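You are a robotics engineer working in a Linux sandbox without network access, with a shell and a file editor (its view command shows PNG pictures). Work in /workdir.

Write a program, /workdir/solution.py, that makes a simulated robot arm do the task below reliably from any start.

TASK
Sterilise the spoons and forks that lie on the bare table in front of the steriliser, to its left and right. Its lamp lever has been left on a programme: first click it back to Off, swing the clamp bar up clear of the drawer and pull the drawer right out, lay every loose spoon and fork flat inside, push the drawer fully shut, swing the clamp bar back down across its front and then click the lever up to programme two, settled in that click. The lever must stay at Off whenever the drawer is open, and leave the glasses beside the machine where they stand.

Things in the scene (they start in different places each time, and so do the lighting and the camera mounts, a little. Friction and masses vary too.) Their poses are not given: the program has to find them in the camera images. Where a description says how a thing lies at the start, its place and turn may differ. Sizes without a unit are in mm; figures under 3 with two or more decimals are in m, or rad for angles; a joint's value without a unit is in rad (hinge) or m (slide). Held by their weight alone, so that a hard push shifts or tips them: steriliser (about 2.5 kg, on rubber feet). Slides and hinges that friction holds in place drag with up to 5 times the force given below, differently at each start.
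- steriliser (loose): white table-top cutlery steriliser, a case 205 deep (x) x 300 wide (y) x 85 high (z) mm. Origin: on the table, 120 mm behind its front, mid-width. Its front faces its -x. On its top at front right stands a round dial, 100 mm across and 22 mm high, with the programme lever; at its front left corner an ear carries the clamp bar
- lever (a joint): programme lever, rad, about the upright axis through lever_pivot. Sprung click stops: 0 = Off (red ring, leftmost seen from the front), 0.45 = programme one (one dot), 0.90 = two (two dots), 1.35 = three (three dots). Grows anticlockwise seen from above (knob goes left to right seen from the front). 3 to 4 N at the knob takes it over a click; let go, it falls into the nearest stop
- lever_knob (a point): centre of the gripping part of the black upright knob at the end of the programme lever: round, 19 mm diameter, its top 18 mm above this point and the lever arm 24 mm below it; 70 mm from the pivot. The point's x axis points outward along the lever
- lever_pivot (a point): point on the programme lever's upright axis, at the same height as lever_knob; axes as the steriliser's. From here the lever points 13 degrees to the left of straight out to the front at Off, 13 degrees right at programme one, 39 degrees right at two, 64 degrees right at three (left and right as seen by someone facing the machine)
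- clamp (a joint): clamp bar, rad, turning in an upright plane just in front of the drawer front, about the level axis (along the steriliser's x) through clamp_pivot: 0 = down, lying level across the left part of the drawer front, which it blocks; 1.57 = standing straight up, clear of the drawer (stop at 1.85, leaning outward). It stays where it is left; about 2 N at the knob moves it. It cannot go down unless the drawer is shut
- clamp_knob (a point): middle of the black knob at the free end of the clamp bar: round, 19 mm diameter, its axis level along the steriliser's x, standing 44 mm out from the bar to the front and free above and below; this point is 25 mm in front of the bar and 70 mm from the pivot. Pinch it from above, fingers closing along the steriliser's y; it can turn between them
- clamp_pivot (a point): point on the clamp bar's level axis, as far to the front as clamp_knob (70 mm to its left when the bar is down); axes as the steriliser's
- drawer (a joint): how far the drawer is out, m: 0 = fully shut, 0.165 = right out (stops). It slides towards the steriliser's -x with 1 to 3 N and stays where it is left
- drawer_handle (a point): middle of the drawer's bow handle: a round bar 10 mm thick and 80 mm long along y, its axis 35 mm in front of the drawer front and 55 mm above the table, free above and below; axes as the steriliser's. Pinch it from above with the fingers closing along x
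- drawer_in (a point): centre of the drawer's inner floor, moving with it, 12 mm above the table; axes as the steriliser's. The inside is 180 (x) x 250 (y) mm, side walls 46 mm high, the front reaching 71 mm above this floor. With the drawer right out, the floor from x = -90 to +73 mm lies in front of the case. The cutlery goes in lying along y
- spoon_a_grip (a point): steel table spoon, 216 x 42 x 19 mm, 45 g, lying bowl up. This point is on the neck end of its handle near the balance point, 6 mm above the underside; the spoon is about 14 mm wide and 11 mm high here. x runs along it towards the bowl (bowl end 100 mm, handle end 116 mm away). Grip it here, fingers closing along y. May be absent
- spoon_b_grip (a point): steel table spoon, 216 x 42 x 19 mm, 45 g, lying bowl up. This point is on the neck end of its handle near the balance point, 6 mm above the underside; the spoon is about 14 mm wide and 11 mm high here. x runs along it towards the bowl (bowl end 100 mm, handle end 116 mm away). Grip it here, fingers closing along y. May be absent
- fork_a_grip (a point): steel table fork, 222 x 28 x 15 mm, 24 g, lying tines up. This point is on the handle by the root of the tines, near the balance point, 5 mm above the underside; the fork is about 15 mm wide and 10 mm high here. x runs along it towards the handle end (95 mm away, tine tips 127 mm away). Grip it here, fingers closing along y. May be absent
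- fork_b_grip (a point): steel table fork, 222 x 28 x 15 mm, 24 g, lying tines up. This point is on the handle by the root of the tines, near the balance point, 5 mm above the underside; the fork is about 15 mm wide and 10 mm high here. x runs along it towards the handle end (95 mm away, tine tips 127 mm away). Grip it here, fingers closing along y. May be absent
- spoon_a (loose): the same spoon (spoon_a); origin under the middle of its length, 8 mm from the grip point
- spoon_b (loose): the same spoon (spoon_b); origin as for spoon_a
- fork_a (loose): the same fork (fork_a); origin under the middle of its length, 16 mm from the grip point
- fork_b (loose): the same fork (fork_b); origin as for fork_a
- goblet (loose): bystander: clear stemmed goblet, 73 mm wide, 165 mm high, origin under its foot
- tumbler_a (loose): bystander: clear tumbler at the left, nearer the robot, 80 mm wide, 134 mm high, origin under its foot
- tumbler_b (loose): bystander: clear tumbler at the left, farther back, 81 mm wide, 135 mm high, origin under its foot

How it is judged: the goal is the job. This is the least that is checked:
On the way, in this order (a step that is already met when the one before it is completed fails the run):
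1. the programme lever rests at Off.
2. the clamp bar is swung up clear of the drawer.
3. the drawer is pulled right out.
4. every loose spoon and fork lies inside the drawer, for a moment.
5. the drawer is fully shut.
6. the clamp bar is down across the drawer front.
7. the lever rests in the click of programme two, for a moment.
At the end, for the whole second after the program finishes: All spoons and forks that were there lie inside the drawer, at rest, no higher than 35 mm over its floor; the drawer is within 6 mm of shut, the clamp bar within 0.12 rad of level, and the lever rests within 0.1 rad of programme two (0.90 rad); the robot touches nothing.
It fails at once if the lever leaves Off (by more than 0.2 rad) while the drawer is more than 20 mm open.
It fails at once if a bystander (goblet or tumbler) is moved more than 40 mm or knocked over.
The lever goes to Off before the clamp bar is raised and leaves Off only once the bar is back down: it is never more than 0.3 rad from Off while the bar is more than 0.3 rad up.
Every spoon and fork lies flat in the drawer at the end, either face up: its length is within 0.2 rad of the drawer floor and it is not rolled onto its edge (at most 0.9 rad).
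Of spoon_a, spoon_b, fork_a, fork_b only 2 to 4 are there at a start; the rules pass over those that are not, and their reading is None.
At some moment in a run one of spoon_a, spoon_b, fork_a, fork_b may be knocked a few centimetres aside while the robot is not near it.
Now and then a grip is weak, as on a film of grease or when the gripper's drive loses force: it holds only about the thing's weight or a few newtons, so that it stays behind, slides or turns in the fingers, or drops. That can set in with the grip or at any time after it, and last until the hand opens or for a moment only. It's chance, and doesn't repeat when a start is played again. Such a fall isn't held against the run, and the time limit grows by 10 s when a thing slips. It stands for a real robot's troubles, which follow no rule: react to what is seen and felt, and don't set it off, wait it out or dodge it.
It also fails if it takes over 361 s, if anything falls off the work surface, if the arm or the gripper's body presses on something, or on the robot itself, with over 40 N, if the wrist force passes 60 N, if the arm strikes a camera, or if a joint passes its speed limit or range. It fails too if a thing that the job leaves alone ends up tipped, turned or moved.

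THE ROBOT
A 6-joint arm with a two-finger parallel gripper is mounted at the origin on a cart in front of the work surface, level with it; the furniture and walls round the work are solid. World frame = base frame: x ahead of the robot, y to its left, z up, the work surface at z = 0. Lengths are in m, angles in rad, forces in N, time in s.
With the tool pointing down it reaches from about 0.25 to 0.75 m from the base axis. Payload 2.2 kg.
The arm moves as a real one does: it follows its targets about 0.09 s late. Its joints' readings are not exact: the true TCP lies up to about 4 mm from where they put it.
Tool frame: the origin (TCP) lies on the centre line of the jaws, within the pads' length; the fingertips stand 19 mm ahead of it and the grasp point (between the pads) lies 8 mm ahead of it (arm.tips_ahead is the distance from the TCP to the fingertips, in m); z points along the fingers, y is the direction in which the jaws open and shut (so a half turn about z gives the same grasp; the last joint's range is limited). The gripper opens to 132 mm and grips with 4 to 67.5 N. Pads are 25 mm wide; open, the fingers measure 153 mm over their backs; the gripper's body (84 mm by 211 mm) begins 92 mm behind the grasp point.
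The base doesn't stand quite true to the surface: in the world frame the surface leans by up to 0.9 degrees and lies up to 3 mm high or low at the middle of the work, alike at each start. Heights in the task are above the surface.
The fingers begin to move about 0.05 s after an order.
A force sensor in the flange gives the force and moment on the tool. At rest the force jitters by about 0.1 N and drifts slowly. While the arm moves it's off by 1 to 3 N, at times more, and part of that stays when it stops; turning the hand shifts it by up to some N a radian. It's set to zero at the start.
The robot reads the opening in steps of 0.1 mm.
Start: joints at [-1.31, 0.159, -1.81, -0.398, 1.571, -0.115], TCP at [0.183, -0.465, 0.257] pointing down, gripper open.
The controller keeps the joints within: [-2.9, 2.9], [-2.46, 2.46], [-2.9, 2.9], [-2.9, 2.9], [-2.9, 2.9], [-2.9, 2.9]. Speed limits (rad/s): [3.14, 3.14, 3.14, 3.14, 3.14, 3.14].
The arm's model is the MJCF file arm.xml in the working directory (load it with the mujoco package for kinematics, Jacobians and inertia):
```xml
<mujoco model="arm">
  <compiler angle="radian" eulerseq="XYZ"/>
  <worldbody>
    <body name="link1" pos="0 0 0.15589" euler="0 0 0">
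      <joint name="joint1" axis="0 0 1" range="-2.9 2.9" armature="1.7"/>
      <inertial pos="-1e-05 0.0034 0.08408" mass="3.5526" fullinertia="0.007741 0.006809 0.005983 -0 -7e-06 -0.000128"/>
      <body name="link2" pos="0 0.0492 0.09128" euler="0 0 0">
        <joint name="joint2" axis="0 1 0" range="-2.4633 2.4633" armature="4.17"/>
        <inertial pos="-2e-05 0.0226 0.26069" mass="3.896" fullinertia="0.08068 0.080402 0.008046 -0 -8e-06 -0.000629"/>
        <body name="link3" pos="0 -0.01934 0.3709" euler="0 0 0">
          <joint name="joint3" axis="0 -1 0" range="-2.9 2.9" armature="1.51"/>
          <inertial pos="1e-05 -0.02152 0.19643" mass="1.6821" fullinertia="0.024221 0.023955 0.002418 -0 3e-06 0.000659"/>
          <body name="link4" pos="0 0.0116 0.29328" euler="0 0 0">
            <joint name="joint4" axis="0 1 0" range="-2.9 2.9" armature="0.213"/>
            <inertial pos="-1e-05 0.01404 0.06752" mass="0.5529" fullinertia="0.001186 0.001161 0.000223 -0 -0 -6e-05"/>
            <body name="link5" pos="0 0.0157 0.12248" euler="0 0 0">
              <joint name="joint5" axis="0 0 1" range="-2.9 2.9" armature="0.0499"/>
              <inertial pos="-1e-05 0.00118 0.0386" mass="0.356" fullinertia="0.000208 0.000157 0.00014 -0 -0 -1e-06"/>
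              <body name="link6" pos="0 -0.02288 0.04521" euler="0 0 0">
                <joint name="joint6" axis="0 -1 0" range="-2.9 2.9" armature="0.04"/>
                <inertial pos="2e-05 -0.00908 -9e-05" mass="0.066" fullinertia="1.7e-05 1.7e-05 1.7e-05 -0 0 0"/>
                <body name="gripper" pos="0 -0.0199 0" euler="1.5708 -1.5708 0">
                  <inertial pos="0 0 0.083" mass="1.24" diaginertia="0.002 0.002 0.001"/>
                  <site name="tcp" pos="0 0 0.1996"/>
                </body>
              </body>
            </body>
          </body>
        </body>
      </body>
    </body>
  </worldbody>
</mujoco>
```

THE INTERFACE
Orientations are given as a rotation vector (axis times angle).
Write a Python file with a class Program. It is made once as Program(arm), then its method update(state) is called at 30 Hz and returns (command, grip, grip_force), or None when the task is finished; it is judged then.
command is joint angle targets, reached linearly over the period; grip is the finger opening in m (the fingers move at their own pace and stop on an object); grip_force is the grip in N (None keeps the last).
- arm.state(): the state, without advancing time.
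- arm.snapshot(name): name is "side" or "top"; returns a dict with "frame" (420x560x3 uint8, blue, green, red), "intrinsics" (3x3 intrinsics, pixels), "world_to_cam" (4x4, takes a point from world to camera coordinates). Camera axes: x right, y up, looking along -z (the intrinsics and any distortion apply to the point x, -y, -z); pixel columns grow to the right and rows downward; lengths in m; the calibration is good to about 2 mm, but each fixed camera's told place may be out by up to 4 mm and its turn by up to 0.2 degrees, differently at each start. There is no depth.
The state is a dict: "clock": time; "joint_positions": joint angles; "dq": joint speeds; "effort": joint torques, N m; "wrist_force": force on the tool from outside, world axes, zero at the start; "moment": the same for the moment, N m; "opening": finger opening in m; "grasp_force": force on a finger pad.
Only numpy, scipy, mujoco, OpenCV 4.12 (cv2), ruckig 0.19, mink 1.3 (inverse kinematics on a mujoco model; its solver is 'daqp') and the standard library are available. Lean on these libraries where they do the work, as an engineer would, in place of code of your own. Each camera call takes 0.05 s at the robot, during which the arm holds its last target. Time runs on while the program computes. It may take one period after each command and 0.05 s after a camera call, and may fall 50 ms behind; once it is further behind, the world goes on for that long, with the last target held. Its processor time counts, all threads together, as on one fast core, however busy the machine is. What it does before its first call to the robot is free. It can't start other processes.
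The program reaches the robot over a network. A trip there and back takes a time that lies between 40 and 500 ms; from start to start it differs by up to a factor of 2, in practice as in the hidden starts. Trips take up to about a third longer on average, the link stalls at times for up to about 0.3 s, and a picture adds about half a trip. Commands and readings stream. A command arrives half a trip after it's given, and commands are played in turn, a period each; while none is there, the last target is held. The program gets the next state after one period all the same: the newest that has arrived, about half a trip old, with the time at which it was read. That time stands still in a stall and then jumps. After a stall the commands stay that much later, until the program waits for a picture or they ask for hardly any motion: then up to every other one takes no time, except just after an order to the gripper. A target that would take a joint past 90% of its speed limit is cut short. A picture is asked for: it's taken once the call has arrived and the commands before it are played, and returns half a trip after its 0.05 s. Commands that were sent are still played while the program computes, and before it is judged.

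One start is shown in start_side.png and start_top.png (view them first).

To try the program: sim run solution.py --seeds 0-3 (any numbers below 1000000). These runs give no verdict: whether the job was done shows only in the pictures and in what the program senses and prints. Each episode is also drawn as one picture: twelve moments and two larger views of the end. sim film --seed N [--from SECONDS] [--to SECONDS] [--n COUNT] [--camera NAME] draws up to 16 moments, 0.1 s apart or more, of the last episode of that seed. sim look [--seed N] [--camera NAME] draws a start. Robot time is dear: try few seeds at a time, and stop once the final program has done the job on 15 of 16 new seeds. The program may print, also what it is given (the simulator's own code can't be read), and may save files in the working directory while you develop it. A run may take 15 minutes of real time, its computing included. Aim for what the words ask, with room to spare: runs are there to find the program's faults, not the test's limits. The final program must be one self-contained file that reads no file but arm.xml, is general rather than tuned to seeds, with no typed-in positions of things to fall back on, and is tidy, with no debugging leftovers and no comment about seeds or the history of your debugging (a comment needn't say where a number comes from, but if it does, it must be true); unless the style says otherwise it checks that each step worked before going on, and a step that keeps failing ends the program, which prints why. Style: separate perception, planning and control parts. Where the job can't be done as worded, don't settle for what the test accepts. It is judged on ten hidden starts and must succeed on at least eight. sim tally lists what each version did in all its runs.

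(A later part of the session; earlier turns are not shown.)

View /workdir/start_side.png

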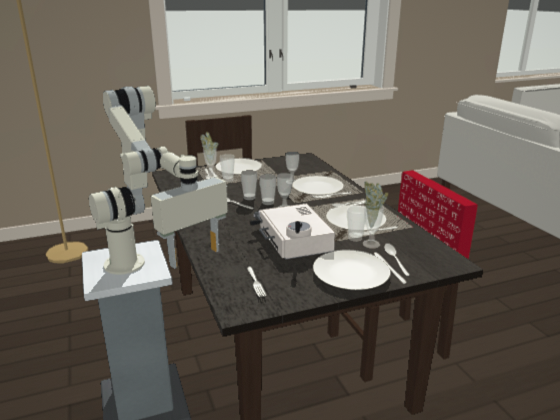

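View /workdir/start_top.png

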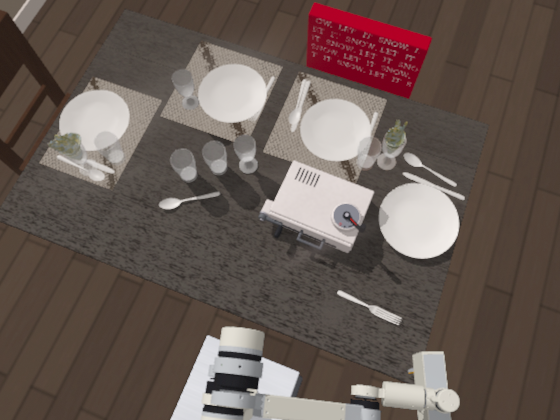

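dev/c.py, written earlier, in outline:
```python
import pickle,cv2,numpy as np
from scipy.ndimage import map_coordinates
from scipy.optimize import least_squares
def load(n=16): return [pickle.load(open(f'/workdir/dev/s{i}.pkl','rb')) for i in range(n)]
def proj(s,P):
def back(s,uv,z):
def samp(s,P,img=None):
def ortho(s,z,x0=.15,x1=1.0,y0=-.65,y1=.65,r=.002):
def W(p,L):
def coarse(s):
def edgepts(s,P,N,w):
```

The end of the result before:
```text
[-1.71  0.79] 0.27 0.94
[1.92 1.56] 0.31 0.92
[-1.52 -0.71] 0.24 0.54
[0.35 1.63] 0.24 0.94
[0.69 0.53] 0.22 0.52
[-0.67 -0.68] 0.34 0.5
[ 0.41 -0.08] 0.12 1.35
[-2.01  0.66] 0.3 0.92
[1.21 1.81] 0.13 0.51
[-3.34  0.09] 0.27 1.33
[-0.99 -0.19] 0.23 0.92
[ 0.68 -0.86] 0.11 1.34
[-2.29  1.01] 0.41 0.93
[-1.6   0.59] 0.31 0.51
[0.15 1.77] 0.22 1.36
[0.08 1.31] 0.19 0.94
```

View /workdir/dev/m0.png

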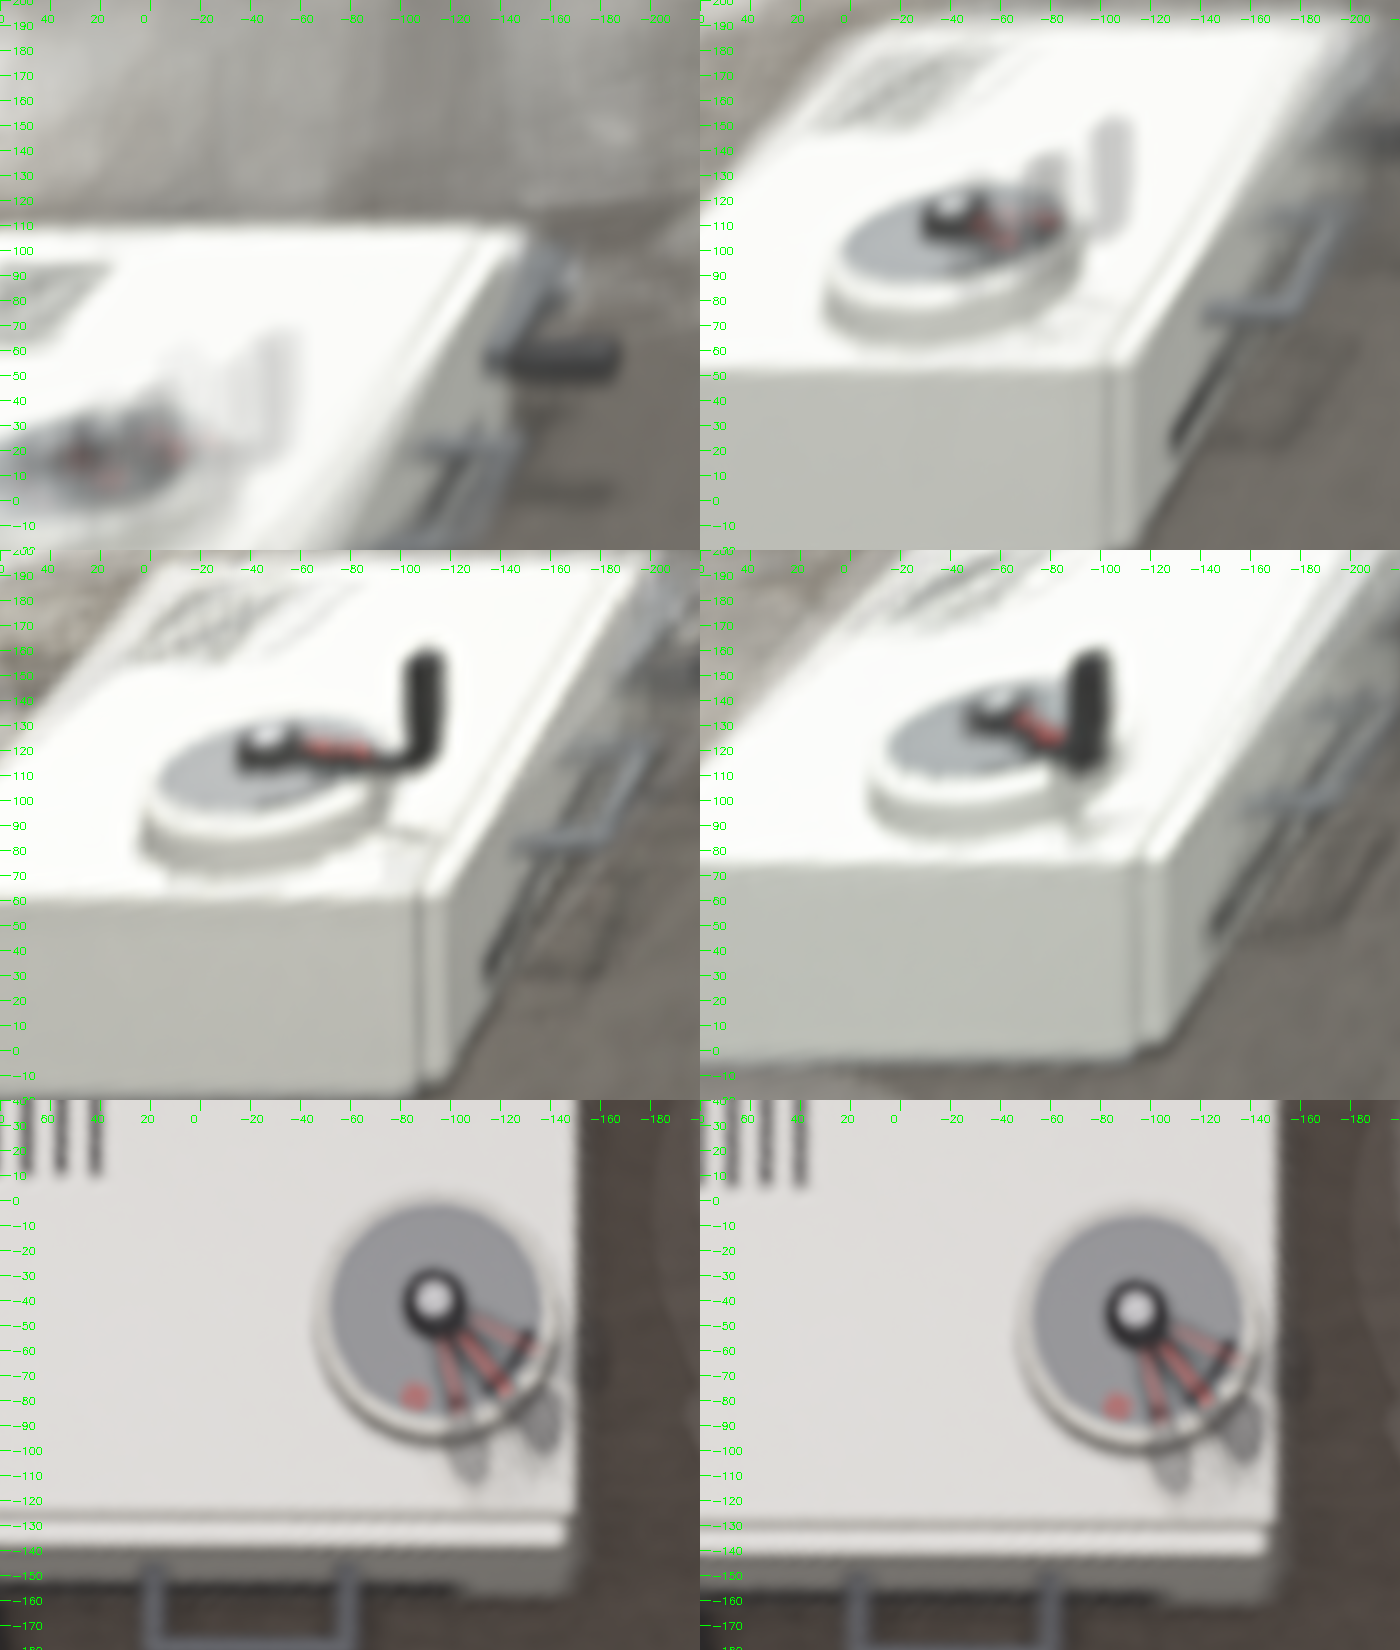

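```bash
cd /workdir/dev; python - <<'E'
from c import *
D=load();print([round(d['state']['clock'],2) for d in D])
ims=[]
for i in range(12):
    o=ortho(D[i]['top'],0.005,.3,.95,.1,.75,.0015); ims.append((255*(o/255)**.8).astype(np.uint8))
cv2.imwrite('m0.png',np.vstack([np.hstack(ims[i*4:i*4+4]) for i in range(3)]))
import mujoco,mink,ruckig
print(mujoco.__version__)
m=mujoco.MjModel.from_xml_path('../arm.xml');d=mujoco.MjData(m);d.qpos[:]=D[0]['state']['joint_positions'];mujoco.mj_forward(m,d);print(d.site_xpos,d.site_xmat.reshape(3,3).round(3),d.xpos.round(3))
E
```

View /workdir/dev/m0.png

```text
[0.47, 0.79, 0.78, 0.55, 0.55, 0.73, 0.73, 0.51, 0.48, 0.59, 0.62, 0.45, 0.72, 0.54, 0.5, 0.6]
3.10.0
[[ 0.1833715  -0.46466994  0.25659356]] [[ 0.367 -0.93  -0.001]
 [-0.93  -0.367  0.002]
 [-0.002 -0.    -1.   ]] [[ 0.     0.     0.   ]
 [ 0.     0.     0.156]
 [ 0.048  0.013  0.247]
 [ 0.044 -0.049  0.613]
 [ 0.125 -0.307  0.499]
 [ 0.172 -0.422  0.499]
 [ 0.183 -0.465  0.476]
 [ 0.183 -0.465  0.456]]
```

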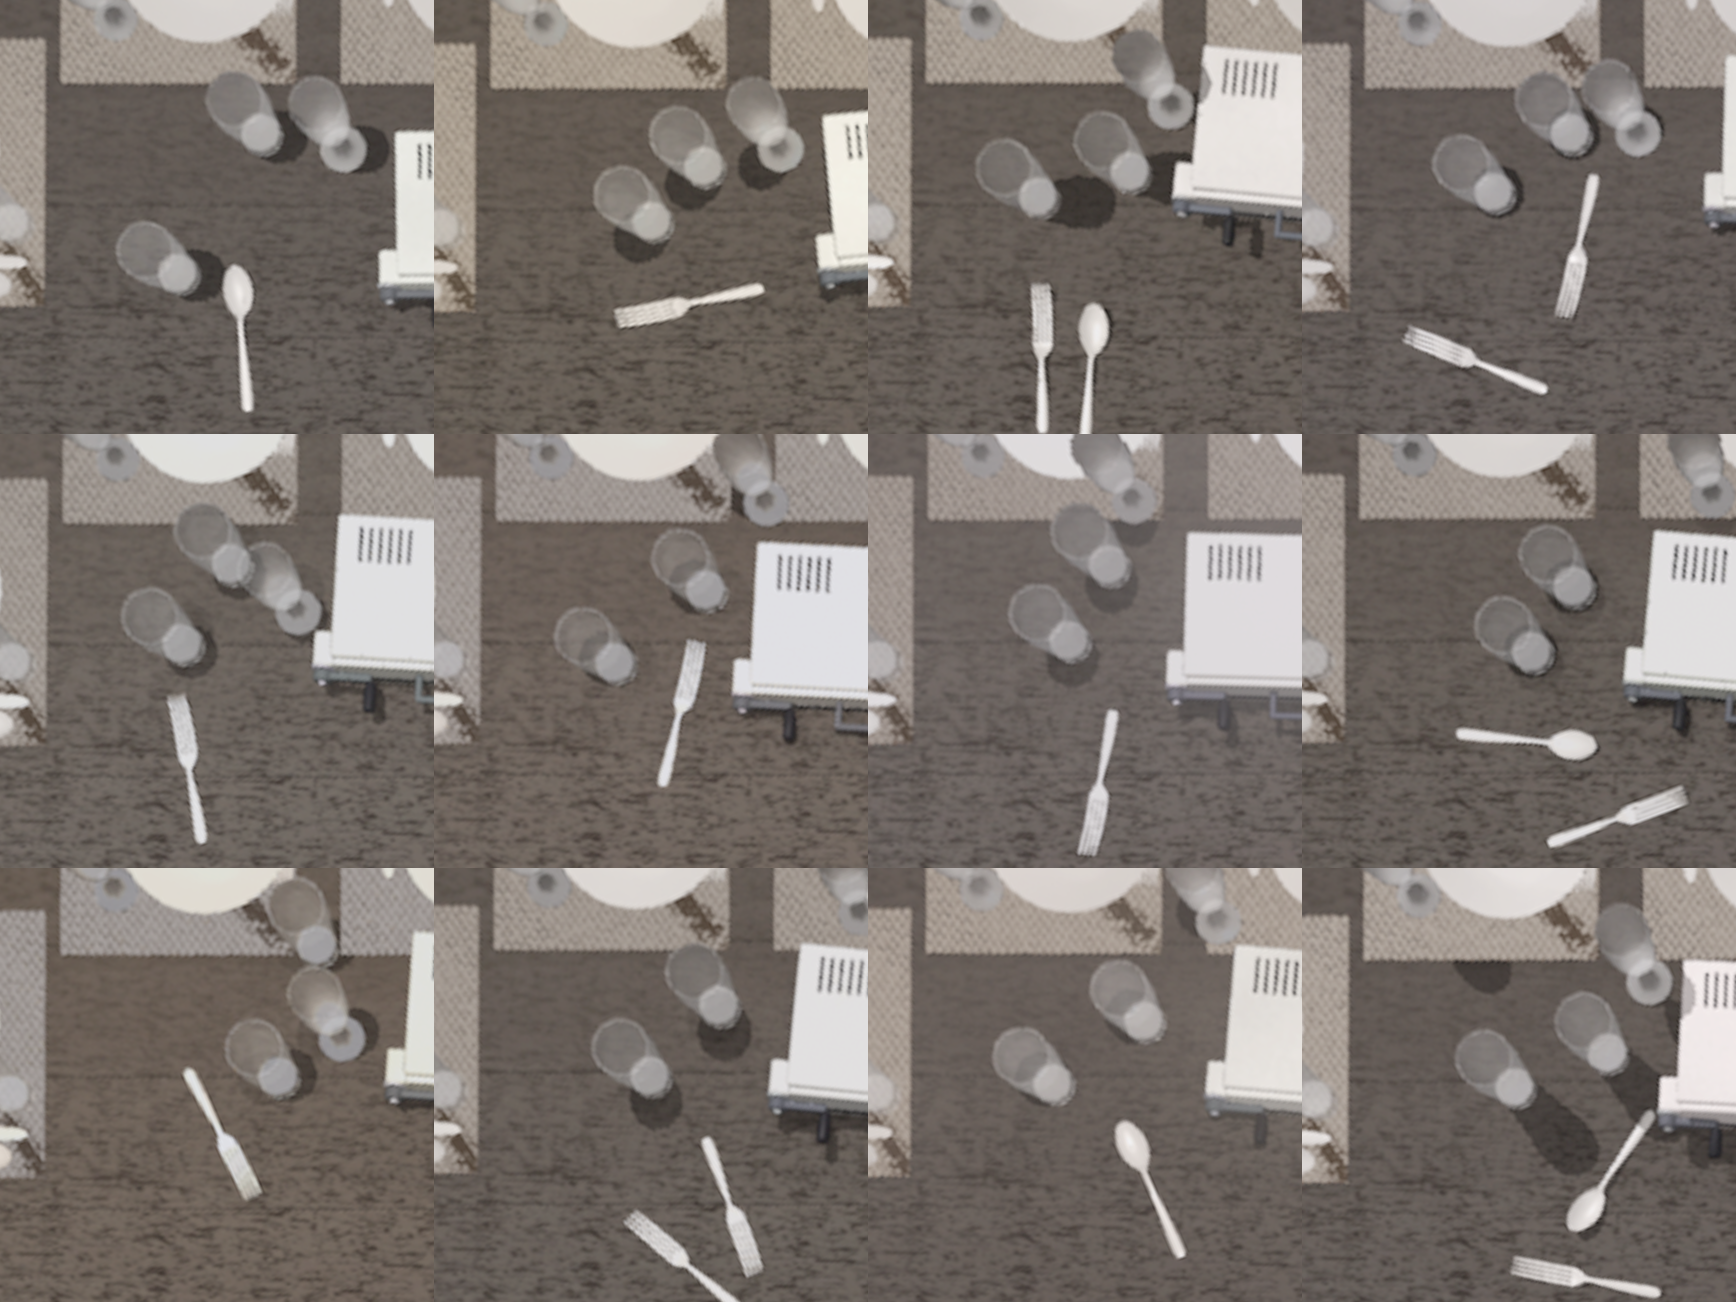

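```bash
cd /workdir/dev; cat > p0_head.py <<'E'
"""Loads the loose spoons and forks into the steriliser and starts programme two.

Parts: known geometry, perception (pictures -> poses), planning (poses -> grasps and
routes), control (poses -> joint targets) and the task that ties them together.

A hand pose is [x, y, z, yaw, lean]: the point between the fingertips, the heading of the
pads' width (the jaws close across it) and how far the hand leans over towards that heading.
"""
import os
from dataclasses import dataclass

import cv2
import mink
import mujoco
import numpy as np
import ruckig
from scipy.ndimage import gaussian_filter1d, map_coordinates
from scipy.optimize import least_squares, minimize

cv2.setNumThreads(1)
PERIOD = 1 / 30


class Failure(Exception):
    """A step could not be done; the message says why."""


# ======================================================================================
# Geometry. Steriliser parts are given in the steriliser's own frame.
# ======================================================================================

CASE_FRONT, CASE_BACK, CASE_HALF_WIDTH, CASE_TOP = -0.120, 0.085, 0.150, 0.085
DIAL_CENTRE, DIAL_DIAMETER = np.array([-0.045, -0.095]), 0.100
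ARM_LENGTH = 0.070                   # of both the lever and the clamp bar
KNOB_DIAMETER = 0.019
LEVER_KNOB_Z, LEVER_STRIPE_Z = 0.140, 0.120
LEVER_OFF, LEVER_TWO, LEVER_CLICK = 0.0, 0.90, 0.45
LEVER_STRAIGHT = np.radians(13)      # lever angle at which it points straight out
CLAMP_PIVOT = np.array([-0.166, 0.167, 0.056])
CLAMP_DOWN, CLAMP_UP = 0.0, 1.57
HANDLE, HANDLE_DIAMETER = np.array([-0.165, -0.015, 0.055]), 0.010
DRAWER_TRAVEL = 0.165
DRAWER_FACE, DRAWER_FRONT_TOP = -0.130, 0.083
DRAWER_FLOOR, DRAWER_WALL_TOP, DRAWER_HALF_WIDTH = 0.012, 0.058, 0.125
GLASS_RADIUS, GLASS_HEIGHT = 0.041, 0.165

PAD_WIDTH, FINGER_THICKNESS, MAX_OPENING = 0.025, 0.0105, 0.132
GRASP_DEPTH = 0.011                  # grasp point behind the fingertips
BODY_START, BODY_SIZE = 0.103, (0.084, 0.211)


def wrap(angle):
    return (angle + np.pi) % (2 * np.pi) - np.pi


def heading(angle):
    return np.array([np.cos(angle), np.sin(angle), 0.0])


def lever_knob(angle):
    bearing = angle - LEVER_STRAIGHT
    return np.r_[DIAL_CENTRE, LEVER_KNOB_Z] - ARM_LENGTH * heading(bearing)


def clamp_knob(angle):
    return CLAMP_PIVOT + ARM_LENGTH * np.array([0.0, -np.cos(angle), np.sin(angle)])


def hand_rotation(pose):
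    cy, sy, cl, sl = np.cos(pose[3]), np.sin(pose[3]), np.cos(pose[4]), np.sin(pose[4])
    return np.array([[cy * cl, sy, -cy * sl], [sy * cl, -cy, -sy * sl], [-sl, 0.0, -cl]])


@dataclass
class Frame:
    """An upright frame standing on the table."""
    origin: np.ndarray
    yaw: float

    @property
    def rotation(self):
        c, s = np.cos(self.yaw), np.sin(self.yaw)
        return np.array([[c, -s, 0.0], [s, c, 0.0], [0.0, 0.0, 1.0]])

    def to_world(self, points):
        return np.asarray(points) @ self.rotation.T + self.origin

    def to_local(self, points):
        return (np.asarray(points) - self.origin) @ self.rotation


E
cat > p1_perc.py <<'E'
# ======================================================================================
# Perception
# ======================================================================================

class View:
    """One picture. `shift` is where the robot finds a thing less where the camera puts it."""

    def __init__(self, snapshot, shift):
        self.colour = snapshot["frame"].astype(np.float32)
        self.grey = self.colour.mean(axis=2)
        self.intrinsics = snapshot["intrinsics"]
        self.rotation = snapshot["world_to_cam"][:3, :3]
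        self.eye = shift - self.rotation.T @ snapshot["world_to_cam"][:3, 3]

    def project(self, points):
        cam = (points - self.eye) @ self.rotation.T
        k = self.intrinsics
        return (k[0, 2] - k[0, 0] * cam[..., 0] / cam[..., 2],
                k[1, 2] + k[1, 1] * cam[..., 1] / cam[..., 2])

    def sample(self, points, image=None):
        u, v = self.project(points)
        image = self.grey if image is None else image
        return map_coordinates(image, [v, u], order=1, mode="nearest")


def grid(xs, ys, z):
    x, y = np.meshgrid(xs, ys, indexing="ij")
    return np.stack([x, y, np.full_like(x, z)], axis=-1)


def find_case(view):
    """Rough frame of the steriliser: the best bright rectangle of its size within reach."""
    step, half = 0.005, 0.2
    plane = grid(np.arange(0.25, 1.1, step), np.arange(-0.55, 0.55, step), CASE_TOP)
    image = view.sample(plane, view.colour.min(axis=2))
    span = np.arange(-half, half + step / 2, step)
    best = (-np.inf, None)
    for yaw in np.arange(-0.6, 0.61, 0.04):
        local = Frame(np.zeros(3), yaw).to_local(grid(span, span, 0.0))
        x, y = local[..., 0], abs(local[..., 1])
        alongside = (x < CASE_BACK) & (y < CASE_HALF_WIDTH)
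        top = alongside & (x > CASE_FRONT)
        around = (x > -0.175) & (x < 0.1) & (y < 0.185) & ~(alongside & (x > -0.145))
        template = (top / top.sum() - around / around.sum()).astype(np.float32)
        _, score, _, (j, i) = cv2.minMaxLoc(cv2.matchTemplate(image, template, cv2.TM_CCORR))
        if score > best[0]:
            best = (score, Frame(plane[i, j] + [half, half, -CASE_TOP], yaw))
    if best[0] < 40:
        raise Failure("the steriliser is not in sight")
    return best[1]


def fit_case(view, frame):
    """Refines the steriliser's frame on the back and side edges of its top."""
    edges = ([(CASE_BACK, y, 1, 0) for y in np.linspace(-0.14, 0.14, 30)]
             + [(x, CASE_HALF_WIDTH, 0, 1) for x in np.linspace(-0.06, 0.075, 20)]
             + [(x, -CASE_HALF_WIDTH, 0, -1) for x in np.linspace(-0.02, 0.075, 14)])
    x, y, nx, ny = np.array(edges).T
    points = np.c_[x, y, np.full_like(x, CASE_TOP)]
    normals = np.c_[nx, ny, np.zeros_like(x)]
    jacobian = np.c_[nx, ny, ny * x - nx * y]
    for reach in (0.016, 0.008, 0.006):
        offsets = np.arange(-reach, reach, 0.00025)
        lines = points[:, None] + normals[:, None] * offsets[:, None]
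        slopes = gaussian_filter1d(view.sample(frame.to_world(lines)), 6, axis=1, order=1,
                                   mode="nearest")
        found = offsets[slopes.argmin(axis=1)]
        fit = least_squares(lambda d: jacobian @ d - found, np.zeros(3), loss="cauchy",
                            f_scale=0.0007)
        frame = Frame(frame.to_world([fit.x[0], fit.x[1], 0.0]), frame.yaw + fit.x[2])
    if np.median(abs(fit.fun)) > 0.0015:
        raise Failure("the steriliser's outline does not fit the picture")
    return frame


def read_lever(view, frame):
    """Lever angle, from the red stripe on its arm."""
    redness = view.colour[..., 2] - view.colour[..., :2].mean(axis=2)
    angles = np.arange(-0.3, 1.7, 0.01)
    pivot = np.r_[DIAL_CENTRE, LEVER_STRIPE_Z]
    radii = np.linspace(0.018, 0.042, 10)[:, None]
    rays = np.array([pivot - radii * heading(a - LEVER_STRAIGHT) for a in angles])
    score = view.sample(frame.to_world(rays), redness).mean(axis=1)
    weight = np.clip(score - (0.7 * score.max() + 0.3 * np.median(score)), 0, None)
    if score.max() - np.median(score) < 15:
        raise Failure("the lever is not in sight")
    return float(weight @ angles / weight.sum())


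E
cat > p3_ctrl.py <<'E'
# ======================================================================================
# Control. Motions are generators that yield one command per period.
# ======================================================================================

class Kinematics:
    def __init__(self, tips_ahead):
        path = os.path.join(os.path.dirname(os.path.abspath(__file__)), "arm.xml")
        model = mujoco.MjModel.from_xml_path(path if os.path.exists(path) else "arm.xml")
        self.tips_ahead = tips_ahead
        self.configuration = mink.Configuration(model)
        self.task = mink.FrameTask("tcp", "site", position_cost=1.0, orientation_cost=0.3)
        self.limits = [mink.ConfigurationLimit(model)]

    def pose(self, joints):
        self.configuration.update(joints)
        tcp = self.configuration.get_transform_frame_to_world("tcp", "site").as_matrix()
        yaw = joints[0] + wrap(np.arctan2(tcp[0, 1], -tcp[1, 1]) - joints[0])
        lean = np.arctan2(-tcp[2, 0], -tcp[2, 2])
        return np.r_[tcp[:3, 3] + self.tips_ahead * tcp[:3, 2], yaw, lean]

    def joints(self, pose, near):
        rotation = hand_rotation(pose)
        self.task.set_target(mink.SE3.from_rotation_and_translation(
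            mink.SO3.from_matrix(rotation), pose[:3] - self.tips_ahead * rotation[:, 2]))
        self.configuration.update(near)
        for _ in range(15):
            step = mink.solve_ik(self.configuration, [self.task], 1.0, "daqp", damping=1e-6,
                                 limits=self.limits)
            self.configuration.integrate_inplace(step, 1.0)
            if np.linalg.norm(self.task.compute_error(self.configuration)) < 2e-5:
                return self.configuration.q.copy()
        raise Failure(f"the hand cannot reach {np.round(pose, 3)}")


def progress(speed, ramp):
    """Jerk-limited samples from 0 to 1, one a period; `ramp` is the time to reach `speed`."""
    request, profile = ruckig.InputParameter(1), ruckig.Trajectory(1)
    request.current_position, request.target_position = [0.0], [1.0]
    request.max_velocity, request.max_acceleration = [speed], [1.5 * speed / ramp]
    request.max_jerk = [4.5 * speed / ramp ** 2]
    ruckig.Ruckig(1).calculate(request, profile)
    count = max(int(np.ceil(profile.duration / PERIOD)), 1)
    return [profile.at_time(profile.duration * (i + 1) / count)[0][0] for i in range(count)]


class Robot:
    JOINT_SPEED = 1.8

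    def __init__(self, arm):
        self.kinematics = Kinematics(arm.tips_ahead)
        self.state = arm.state()
        self.stale = 0                  # periods since the last new reading
        self.joints = np.array(self.state["joint_positions"])
        self.target = self.kinematics.pose(self.joints)
        self.opening, self.grip_force = MAX_OPENING, 20.0

    def observe(self, state):
        self.stale = self.stale + 1 if state["clock"] == self.state["clock"] else 0
        self.state = state

    @property
    def pose(self):
        return self.kinematics.pose(self.state["joint_positions"])

    @property
    def force(self):
        return np.array(self.state["wrist_force"])

    def command(self):
        return self.joints.copy(), self.opening, self.grip_force

    def aim(self, pose):
        self.joints = self.kinematics.joints(pose, self.joints)
        self.target = np.array(pose)

    def wait(self, seconds):
        """Holds still until the readings have advanced by this long."""
        for _ in range(int(np.ceil(seconds / PERIOD))):
            yield self.command()
            while self.stale > 1:
                yield self.command()

    def settle(self, least=0.3):
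        """Waits for the commands in flight to be played and the arm to come to rest."""
        yield from self.wait(least)
        still = 0
        for _ in range(45):
            arrived = abs(self.state["joint_positions"] - self.joints).max() < 0.01
            still = still + 1 if arrived and abs(self.state["dq"]).max() < 0.012 else 0
            if still == 3:
                return
            yield from self.wait(PERIOD)

    def mean_force(self):
        readings = []
        for _ in range(4):
            yield from self.wait(PERIOD)
            readings.append(self.force)
        return np.mean(readings, axis=0)

    def follow(self, path, speed, stop=None, ramp=0.35):
        """Runs along path(0..1) at `speed` (m/s); True if `stop()` cut it short."""
        poses = np.array([path(s) for s in np.linspace(0, 1, 21)])
        steps = np.diff(poses, axis=0)
        swing = np.diff(np.arctan2(poses[:, 1], poses[:, 0]))
        turn = max(abs(swing).max(), abs(steps[:, 3] - swing).max(), 2 * abs(steps[:, 4]).max())
        duration = len(steps) * max(np.linalg.norm(steps[:, :3], axis=1).max() / speed,
                                    turn / self.JOINT_SPEED)
        for s in progress(1 / max(duration, 1e-3), ramp):
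            self.aim(path(s))
            yield self.command()
            while stop and self.stale > 2 and speed < 0.03:
                yield self.command()
            if stop and stop():
                return True
        return False

    def line(self, goal, speed, stop=None, ramp=0.35):
        return (yield from self.follow(straight(self.target, goal), speed, stop, ramp))

    def rise_to(self, z, speed=0.25):
        yield from self.line(at_height(self.target, z), speed)

    def feel_down(self, z, speed=0.006, threshold=3.0):
        """Lowers the hand towards height z; returns the height of contact, or None."""
        yield from self.settle()
        rest = yield from self.mean_force()
        touched = yield from self.line(at_height(self.target, z), speed,
                                       lambda: self.force[2] - rest[2] > threshold, ramp=0.15)
        if not touched:
            yield from self.settle()
            if self.force[2] - rest[2] < threshold:
                return None
        contact = self.pose[2]
        yield from self.line(at_height(self.target, contact + 0.001), 0.05, ramp=0.1)
        return contact

    def set_jaws(self, opening, force):
        self.opening, self.grip_force = opening, force

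    def jaws(self, opening, force):
        """Moves the fingers and waits until they stop; returns the opening reached."""
        self.set_jaws(opening, force)
        yield from self.wait(0.4)
        recent = []
        for _ in range(120):
            recent = recent[-4:] + [self.state["opening"]]
            if len(recent) == 5 and np.ptp(recent) < 0.00025:
                break
            yield from self.wait(PERIOD)
        return self.state["opening"]


E
cat > p2_plan.py <<'E'
def at_height(pose, z):
    return np.r_[pose[:2], z, pose[3:]]


def straight(start, goal):
    start, goal = np.array(start), np.array(goal)
    return lambda s: start + s * (goal - start)


def sweep(start, goal):
    """A path that curves round the robot's base."""
    ends = [np.r_[np.hypot(*p[:2]), np.arctan2(p[1], p[0]), p[2:]] for p in (start, goal)]

    def path(s):
        radius, bearing, *rest = ends[0] + s * (ends[1] - ends[0])
        return np.r_[radius * heading(bearing)[:2], rest]
    return path


E
cat > e1.py <<'E'
import pickle
class Program:
    def __init__(s,arm):
        s.arm=arm;s.r=Robot(arm);s.g=s.run();s.log=[];s.tag='';s.pics=[]
    def update(s,st):
        s.r.observe(st)
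        s.log.append((s.tag,st,s.r.target.copy(),s.r.pose,s.r.opening))
        c=next(s.g,None)
        if c is None: pickle.dump((s.log,s.pics),open('/workdir/dev/log.pkl','wb'))
        return c
    def run(s):
        r=s.r;home=r.target.copy()
        v=View(s.arm.snapshot('top'),np.zeros(3));f=fit_case(v,find_case(v));a=read_lever(v,f);print(f,a)
        P=lambda p,y:np.r_[f.to_world(p),f.yaw+y,0]
        r.set_jaws(0.02,20)
        yield from r.follow(sweep(r.target,P([-.06,.03,.2],0)),.5)
        yield from r.rise_to(.1)
        s.tag='touch'
        z=yield from r.feel_down(.07);print('top',z)
        yield from r.wait(.5)
        f.origin[2]=z-CASE_TOP
        v=View(s.arm.snapshot('top'),np.zeros(3));s.pics.append((s.arm.snapshot('top'),s.arm.snapshot('side')))
        s.tag=''
        r.set_jaws(.132,20)
        yield from r.rise_to(.17)
        for k in (-1,1):
            y=a-LEVER_STRAIGHT+k*np.pi/4
            yield from r.line(P([*DIAL_CENTRE,.17],y),.3)
            yield from r.rise_to(.115)
            yield from r.rise_to(z+.007,.03)
            for it in range(2):
                yield from r.settle()
                f0=yield from r.mean_force()
                s.tag=f'dial{k}{it}'
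                o=yield from r.jaws(.09,4)
                f1=yield from r.mean_force()
                n=heading(r.target[3]+np.pi/2);print(k,o,(f1-f0),(f1-f0)@n,r.state['grasp_force'],r.pose-r.target)
                yield from r.jaws(.132,20)
                s.tag=''
                g=r.target.copy();g[:3]+=n*np.sign((f1-f0)@n)*(o-.1)/2
                yield from r.line(g,.05)
            print('centre',f.to_local(r.target[:3]))
            yield from r.rise_to(.17)
        r.set_jaws(0.02,20)
        for p in ([.35,.0],[.35,-.25],[.33,.3]):
            yield from r.follow(sweep(r.target,np.r_[p,.17,0,0]),.5)
            yield from r.rise_to(.015)
            s.tag='table'
            z=yield from r.feel_down(-.015);print('table',p,z)
            s.tag=''
            s.pics.append((s.arm.snapshot('top'),s.arm.snapshot('side')))
            yield from r.rise_to(.17)
E
cat p0_head.py p1_perc.py p2_plan.py p3_ctrl.py e1.py > ../exp.py; cd ..; sim run exp.py --seeds 1
cat > dev/l.py <<'E'
import pickle,numpy as np,sys
np.set_printoptions(precision=2,suppress=True,linewidth=200)
L,P=pickle.load(open('/workdir/dev/log.pkl','rb'))
for tag,a,b in (('touch',-34,-5),('dial-10',0,45)):
  for t,s,g,p,o in [l for l in L if l[0]==tag][a:b]: print(t,round(s['clock'],3),g[:3]*1e3,p[:3]*1e3,s['wrist_force'],round(s['opening']*1e3,1),round(s['grasp_force'],1),abs(s['dq']).max().round(3))
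E
python dev/l.py
```

```text
seed 1: ran (49.18 s)
  peaks (forces smoothed over 0.04 s; joint_speed as a share of its limit): {'wrist_N': 38.83, 'joint_speed': 0.57}
  printed:
    Frame(origin=array([ 0.67500524, -0.00379919,  0.        ]), yaw=np.float64(0.09773507466220856)) 0.8922941284753021
    top 0.08242432070901386
    -1 0.09844 [-0.34377598 -4.44040655 -1.19144458] -4.4469587199012395 3.936984220155182 [-0.00039537 -0.00142543 -0.00023618 -0.00088762  0.00093122]
    -1 0.09844 [ 0.88056861 -4.57111293 -1.77068931] -4.5503788947049015 3.947232709563764 [-3.97690947e-04 -1.19215959e-03 -3.46954132e-04  6.87908579e-05
      1.38730568e-03]
    centre [-0.04481325 -0.09345122  0.092     ]
    1 0.09844 [ 0.51651162 -0.26572176 -1.21079968] -0.5222985879215758 3.9810971145178087 [ 1.64742739e-04 -1.63964277e-05 -7.11005461e-05 -1.44521630e-04
     -8.12187628e-05]
    1 0.098654 [ 1.43559388  0.50644968 -2.57196396] -1.4239646344052173 3.8710354272125436 [-0.00041989  0.00031714 -0.00118877  0.00036915 -0.00077825]
    centre [-0.04644255 -0.09482606  0.092     ]
    table [0.35, 0.0] 2.067995157058189e-05
    table [0.35, -0.25] 0.0006060085507864806
    table [0.33, 0.3] -0.0011427247105112587
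seed 1 drawn, picture: /workdir/pics/film_17_1.png
1 run
touch 6.3 [612.36  20.2   83.31] [612.35  20.53  84.93] [1.42 7.34 0.15] 20.0 0.0 0.018
touch 6.333 [612.36  20.2   83.11] [612.35  20.53  84.73] [0.94 7.92 0.12] 20.0 0.0 0.018
touch 6.358 [612.36  20.2   82.91] [612.35  20.53  84.58] [1.39 7.62 0.12] 20.0 0.0 0.014
touch 6.392 [612.36  20.2   82.71] [612.35  20.53  84.38] [1.03 7.46 0.54] 20.0 0.0 0.017
touch 6.408 [612.36  20.2   82.51] [612.35  20.53  84.28] [1.07 7.3  0.57] 20.0 0.0 0.017
touch 6.442 [612.36  20.2   82.31] [612.35  20.53  84.08] [1.5  7.63 0.23] 20.0 0.0 0.016
touch 6.483 [612.36  20.2   82.11] [612.35  20.53  83.83] [1.81 7.37 0.06] 20.0 0.0 0.017
touch 6.525 [612.36  20.2   81.91] [612.35  20.53  83.58] [2.05 6.88 0.26] 20.0 0.0 0.017
touch 6.55 [612.36  20.2   81.71] [612.35  20.53  83.44] [2.02 7.69 0.34] 20.0 0.0 0.016
touch 6.575 [612.36  20.2   81.51] [612.35  20.53  83.28] [1.5  7.76 0.56] 20.0 0.0 0.016
touch 6.608 [612.36  20.2   81.31] [612.35  20.53  83.09] [2.   7.54 0.06] 20.0 0.0 0.015
touch 6.642 [612.36  20.2   81.11] [612.35  20.53  82.89] [1.97 7.4  0.44] 20.0 0.0 0.018
touch 6.7 [612.36  20.2   80.91] [612.35  20.53  82.54] [1.72 7.12 0.51] 20.0 0.0 0.018
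touch 6.733 [612.36  20.2   80.71] [612.4   20.52  82.42] [-0.27  7.43  3.58] 20.0 1.5 0.014
touch 6.767 [612.36  20.2   80.83] [612.42  20.52  82.39] [-2.13  7.59  6.28] 20.0 2.8 0.008
touch 6.8 [612.36  20.2   81.54] [612.43  20.52  82.37] [-3.24  7.92  6.79] 20.0 3.4 0.01
touch 6.833 [612.36  20.2   82.6 ] [612.44  20.52  82.36] [-4.52  7.83  8.76] 20.0 4.2 0.012
touch 6.858 [612.36  20.2   83.31] [612.46  20.52  82.34] [-5.42  8.43 10.27] 20.0 4.9 0.012
touch 6.892 [612.36  20.2   83.42] [612.47  20.52  82.33] [-7.06  7.84 12.06] 20.0 5.8 0.01
touch 6.925 [612.36  20.2   83.42] [612.48  20.52  82.31] [-8.09  8.3  13.6 ] 20.0 6.6 0.01
touch 6.967 [612.36  20.2   83.42] [612.49  20.52  82.3 ] [-9.33  8.17 15.83] 20.0 7.5 0.007
touch 7.0 [612.36  20.2   83.42] [612.49  20.52  82.29] [-9.54  8.34 15.68] 20.0 7.6 0.002
touch 7.025 [612.36  20.2   83.42] [612.49  20.52  82.29] [-9.83  8.37 15.83] 20.0 7.6 0.002
touch 7.058 [612.36  20.2   83.42] [612.49  20.52  82.29] [-9.59  8.44 15.65] 20.0 7.6 0.002
touch 7.092 [612.36  20.2   83.42] [612.49  20.52  82.29] [-9.39  8.18 15.74] 20.0 7.6 0.001
touch 7.142 [612.36  20.2   83.42] [612.49  20.52  82.29] [-9.34  8.07 15.73] 20.0 7.6 0.003
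touch 7.158 [612.36  20.2   83.42] [612.49  20.52  82.29] [-9.36  8.15 15.22] 20.0 7.6 0.002
touch 7.192 [612.36  20.2   83.42] [612.49  20.52  82.29] [-9.97  8.25 15.96] 20.0 7.6 0.002
touch 7.233 [612.36  20.2   83.42] [612.49  20.52  82.29] [-9.39  8.09 15.78] 20.0 7.6 0.001
dial-10 12.125 [ 639.49 -102.74   89.42] [ 639.42 -103.08   89.3 ] [ 2.66  5.85 -0.35] 132.0 0.0 0.001
dial-10 12.167 [ 639.49 -102.74   89.42] [ 639.41 -103.08   89.3 ] [ 2.15  5.92 -0.28] 132.0 0.0 0.001
dial-10 12.192 [ 639.49 -102.74   89.42] [ 639.42 -103.08   89.3 ] [ 2.33  6.14 -0.12] 132.0 0.0 0.002
dial-10 12.217 [ 639.49 -102.74   89.42] [ 639.42 -103.08   89.3 ] [ 2.56  6.16 -0.21] 132.0 0.0 0.002
dial-10 12.258 [ 639.49 -102.74   89.42] [ 639.42 -103.08   89.3 ] [2.27 6.35 0.01] 132.0 0.0 0.002
dial-10 12.292 [ 639.49 -102.74   89.42] [ 639.42 -103.08   89.3 ] [2.53 6.19 0.05] 132.0 0.0 0.002
dial-10 12.325 [ 639.49 -102.74   89.42] [ 639.42 -103.08   89.3 ] [ 2.55  6.25 -0.18] 128.7 0.0 0.001
dial-10 12.35 [ 639.49 -102.74   89.42] [ 639.42 -103.08   89.3 ] [ 2.47  5.84 -0.09] 124.2 0.0 0.002
dial-10 12.383 [ 639.49 -102.74   89.42] [ 639.41 -103.08   89.3 ] [ 2.33  5.9  -0.29] 116.6 0.0 0.002
dial-10 12.425 [ 639.49 -102.74   89.42] [ 639.42 -103.08   89.31] [ 2.29  6.05 -0.13] 105.8 0.0 0.001
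dial-10 12.467 [ 639.49 -102.74   89.42] [ 639.1  -104.71   89.24] [ 3.18 -4.78 -3.95] 99.3 4.2 0.069
dial-10 12.492 [ 639.49 -102.74   89.42] [ 639.07 -104.43   89.2 ] [ 0.71  1.36 -2.66] 98.4 3.9 0.037
dial-10 12.525 [ 639.49 -102.74   89.42] [ 639.07 -104.24   89.18] [ 2.87  3.91 -1.93] 98.4 3.9 0.02
dial-10 12.55 [ 639.49 -102.74   89.42] [ 639.07 -104.22   89.18] [ 2.97  3.11 -1.74] 98.4 3.9 0.005
dial-10 12.575 [ 639.49 -102.74   89.42] [ 639.07 -104.21   89.18] [ 2.84  3.2  -1.54] 98.4 3.9 0.004
dial-10 12.625 [ 639.49 -102.74   89.42] [ 639.08 -104.19   89.18] [ 2.6   2.51 -1.63] 98.4 3.9 0.004
dial-10 12.65 [ 639.49 -102.74   89.42] [ 639.08 -104.19   89.18] [ 2.42  2.25 -1.3 ] 98.4 3.9 0.003
dial-10 12.683 [ 639.49 -102.74   89.42] [ 639.09 -104.17   89.19] [ 2.3   1.58 -1.44] 98.4 3.9 0.006
dial-10 12.717 [ 639.49 -102.74   89.42] [ 639.09 -104.16   89.19] [ 1.88  1.42 -1.31] 98.4 3.9 0.002
dial-10 12.767 [ 639.49 -102.74   89.42] [ 639.09 -104.16   89.19] [ 1.9   1.24 -1.24] 98.4 3.9 0.002
dial-10 12.8 [ 639.49 -102.74   89.42] [ 639.09 -104.16   89.19] [ 2.24  1.49 -1.2 ] 98.4 3.9 0.003
dial-10 12.825 [ 639.49 -102.74   89.42] [ 639.1  -104.16   89.19] [ 1.86  1.75 -1.33] 98.4 3.9 0.002
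dial-10 12.858 [ 639.49 -102.74   89.42] [ 639.09 -104.16   89.19] [ 1.72  1.39 -1.2 ] 98.4 3.9 0.002
dial-10 12.892 [ 639.49 -102.74   89.42] [ 639.09 -104.16   89.18] [ 2.14  1.23 -1.58] 98.4 3.9 0.002
dial-10 12.925 [ 639.49 -102.74   89.42] [ 639.08 -104.23   89.17] [ 3.09  0.55 -2.15] 97.9 19.9 0.006
dial-10 12.95 [ 639.49 -102.74   89.42] [ 639.08 -104.22   89.17] [ 2.76  0.52 -2.17] 97.9 19.9 0.003
dial-10 12.983 [ 639.49 -102.74   89.42] [ 639.21 -103.71   89.22] [1.92 4.11 0.44] 99.9 0.3 0.114
dial-10 13.025 [ 639.49 -102.74   89.42] [ 639.45 -102.77   89.23] [2.08 6.84 0.88] 107.4 0.0 0.019
dial-10 13.058 [ 639.49 -102.74   89.42] [ 639.45 -102.83   89.24] [1.97 5.53 0.62] 115.3 0.0 0.016
dial-10 13.083 [ 639.49 -102.74   89.42] [ 639.48 -102.7    89.27] [2.42 7.39 0.9 ] 121.7 0.0 0.008
dial-10 13.117 [ 639.49 -102.74   89.42] [ 639.42 -102.88   89.21] [2.25 5.26 0.22] 126.9 0.0 0.008
dial-10 13.15 [ 639.49 -102.74   89.42] [ 639.48 -102.73   89.26] [2.17 6.72 0.75] 129.5 0.0 0.007
dial-10 13.192 [ 639.49 -102.74   89.42] [ 639.44 -102.82   89.23] [1.88 5.78 0.07] 131.0 0.0 0.008
dial-10 13.233 [ 639.49 -102.74   89.42] [ 639.46 -102.82   89.25] [2.2  5.92 0.77] 131.6 0.0 0.006
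dial-10 13.258 [ 639.49 -102.74   89.42] [ 639.44 -102.82   89.23] [2.05 6.2  0.29] 131.7 0.0 0.005
dial-10 13.292 [ 639.49 -102.74   89.42] [ 639.46 -102.78   89.25] [2.21 6.62 0.75] 131.8 0.0 0.003
dial-10 13.308 [ 639.49 -102.74   89.42] [ 639.45 -102.83   89.24] [2.39 5.97 0.63] 131.9 0.0 0.003
dial-10 13.333 [ 639.49 -102.74   89.42] [ 639.45 -102.79   89.23] [2.25 6.45 0.48] 131.9 0.0 0.004
dial-10 13.383 [ 639.49 -102.74   89.42] [ 639.45 -102.82   89.24] [2.21 6.38 0.63] 131.9 0.0 0.002
```

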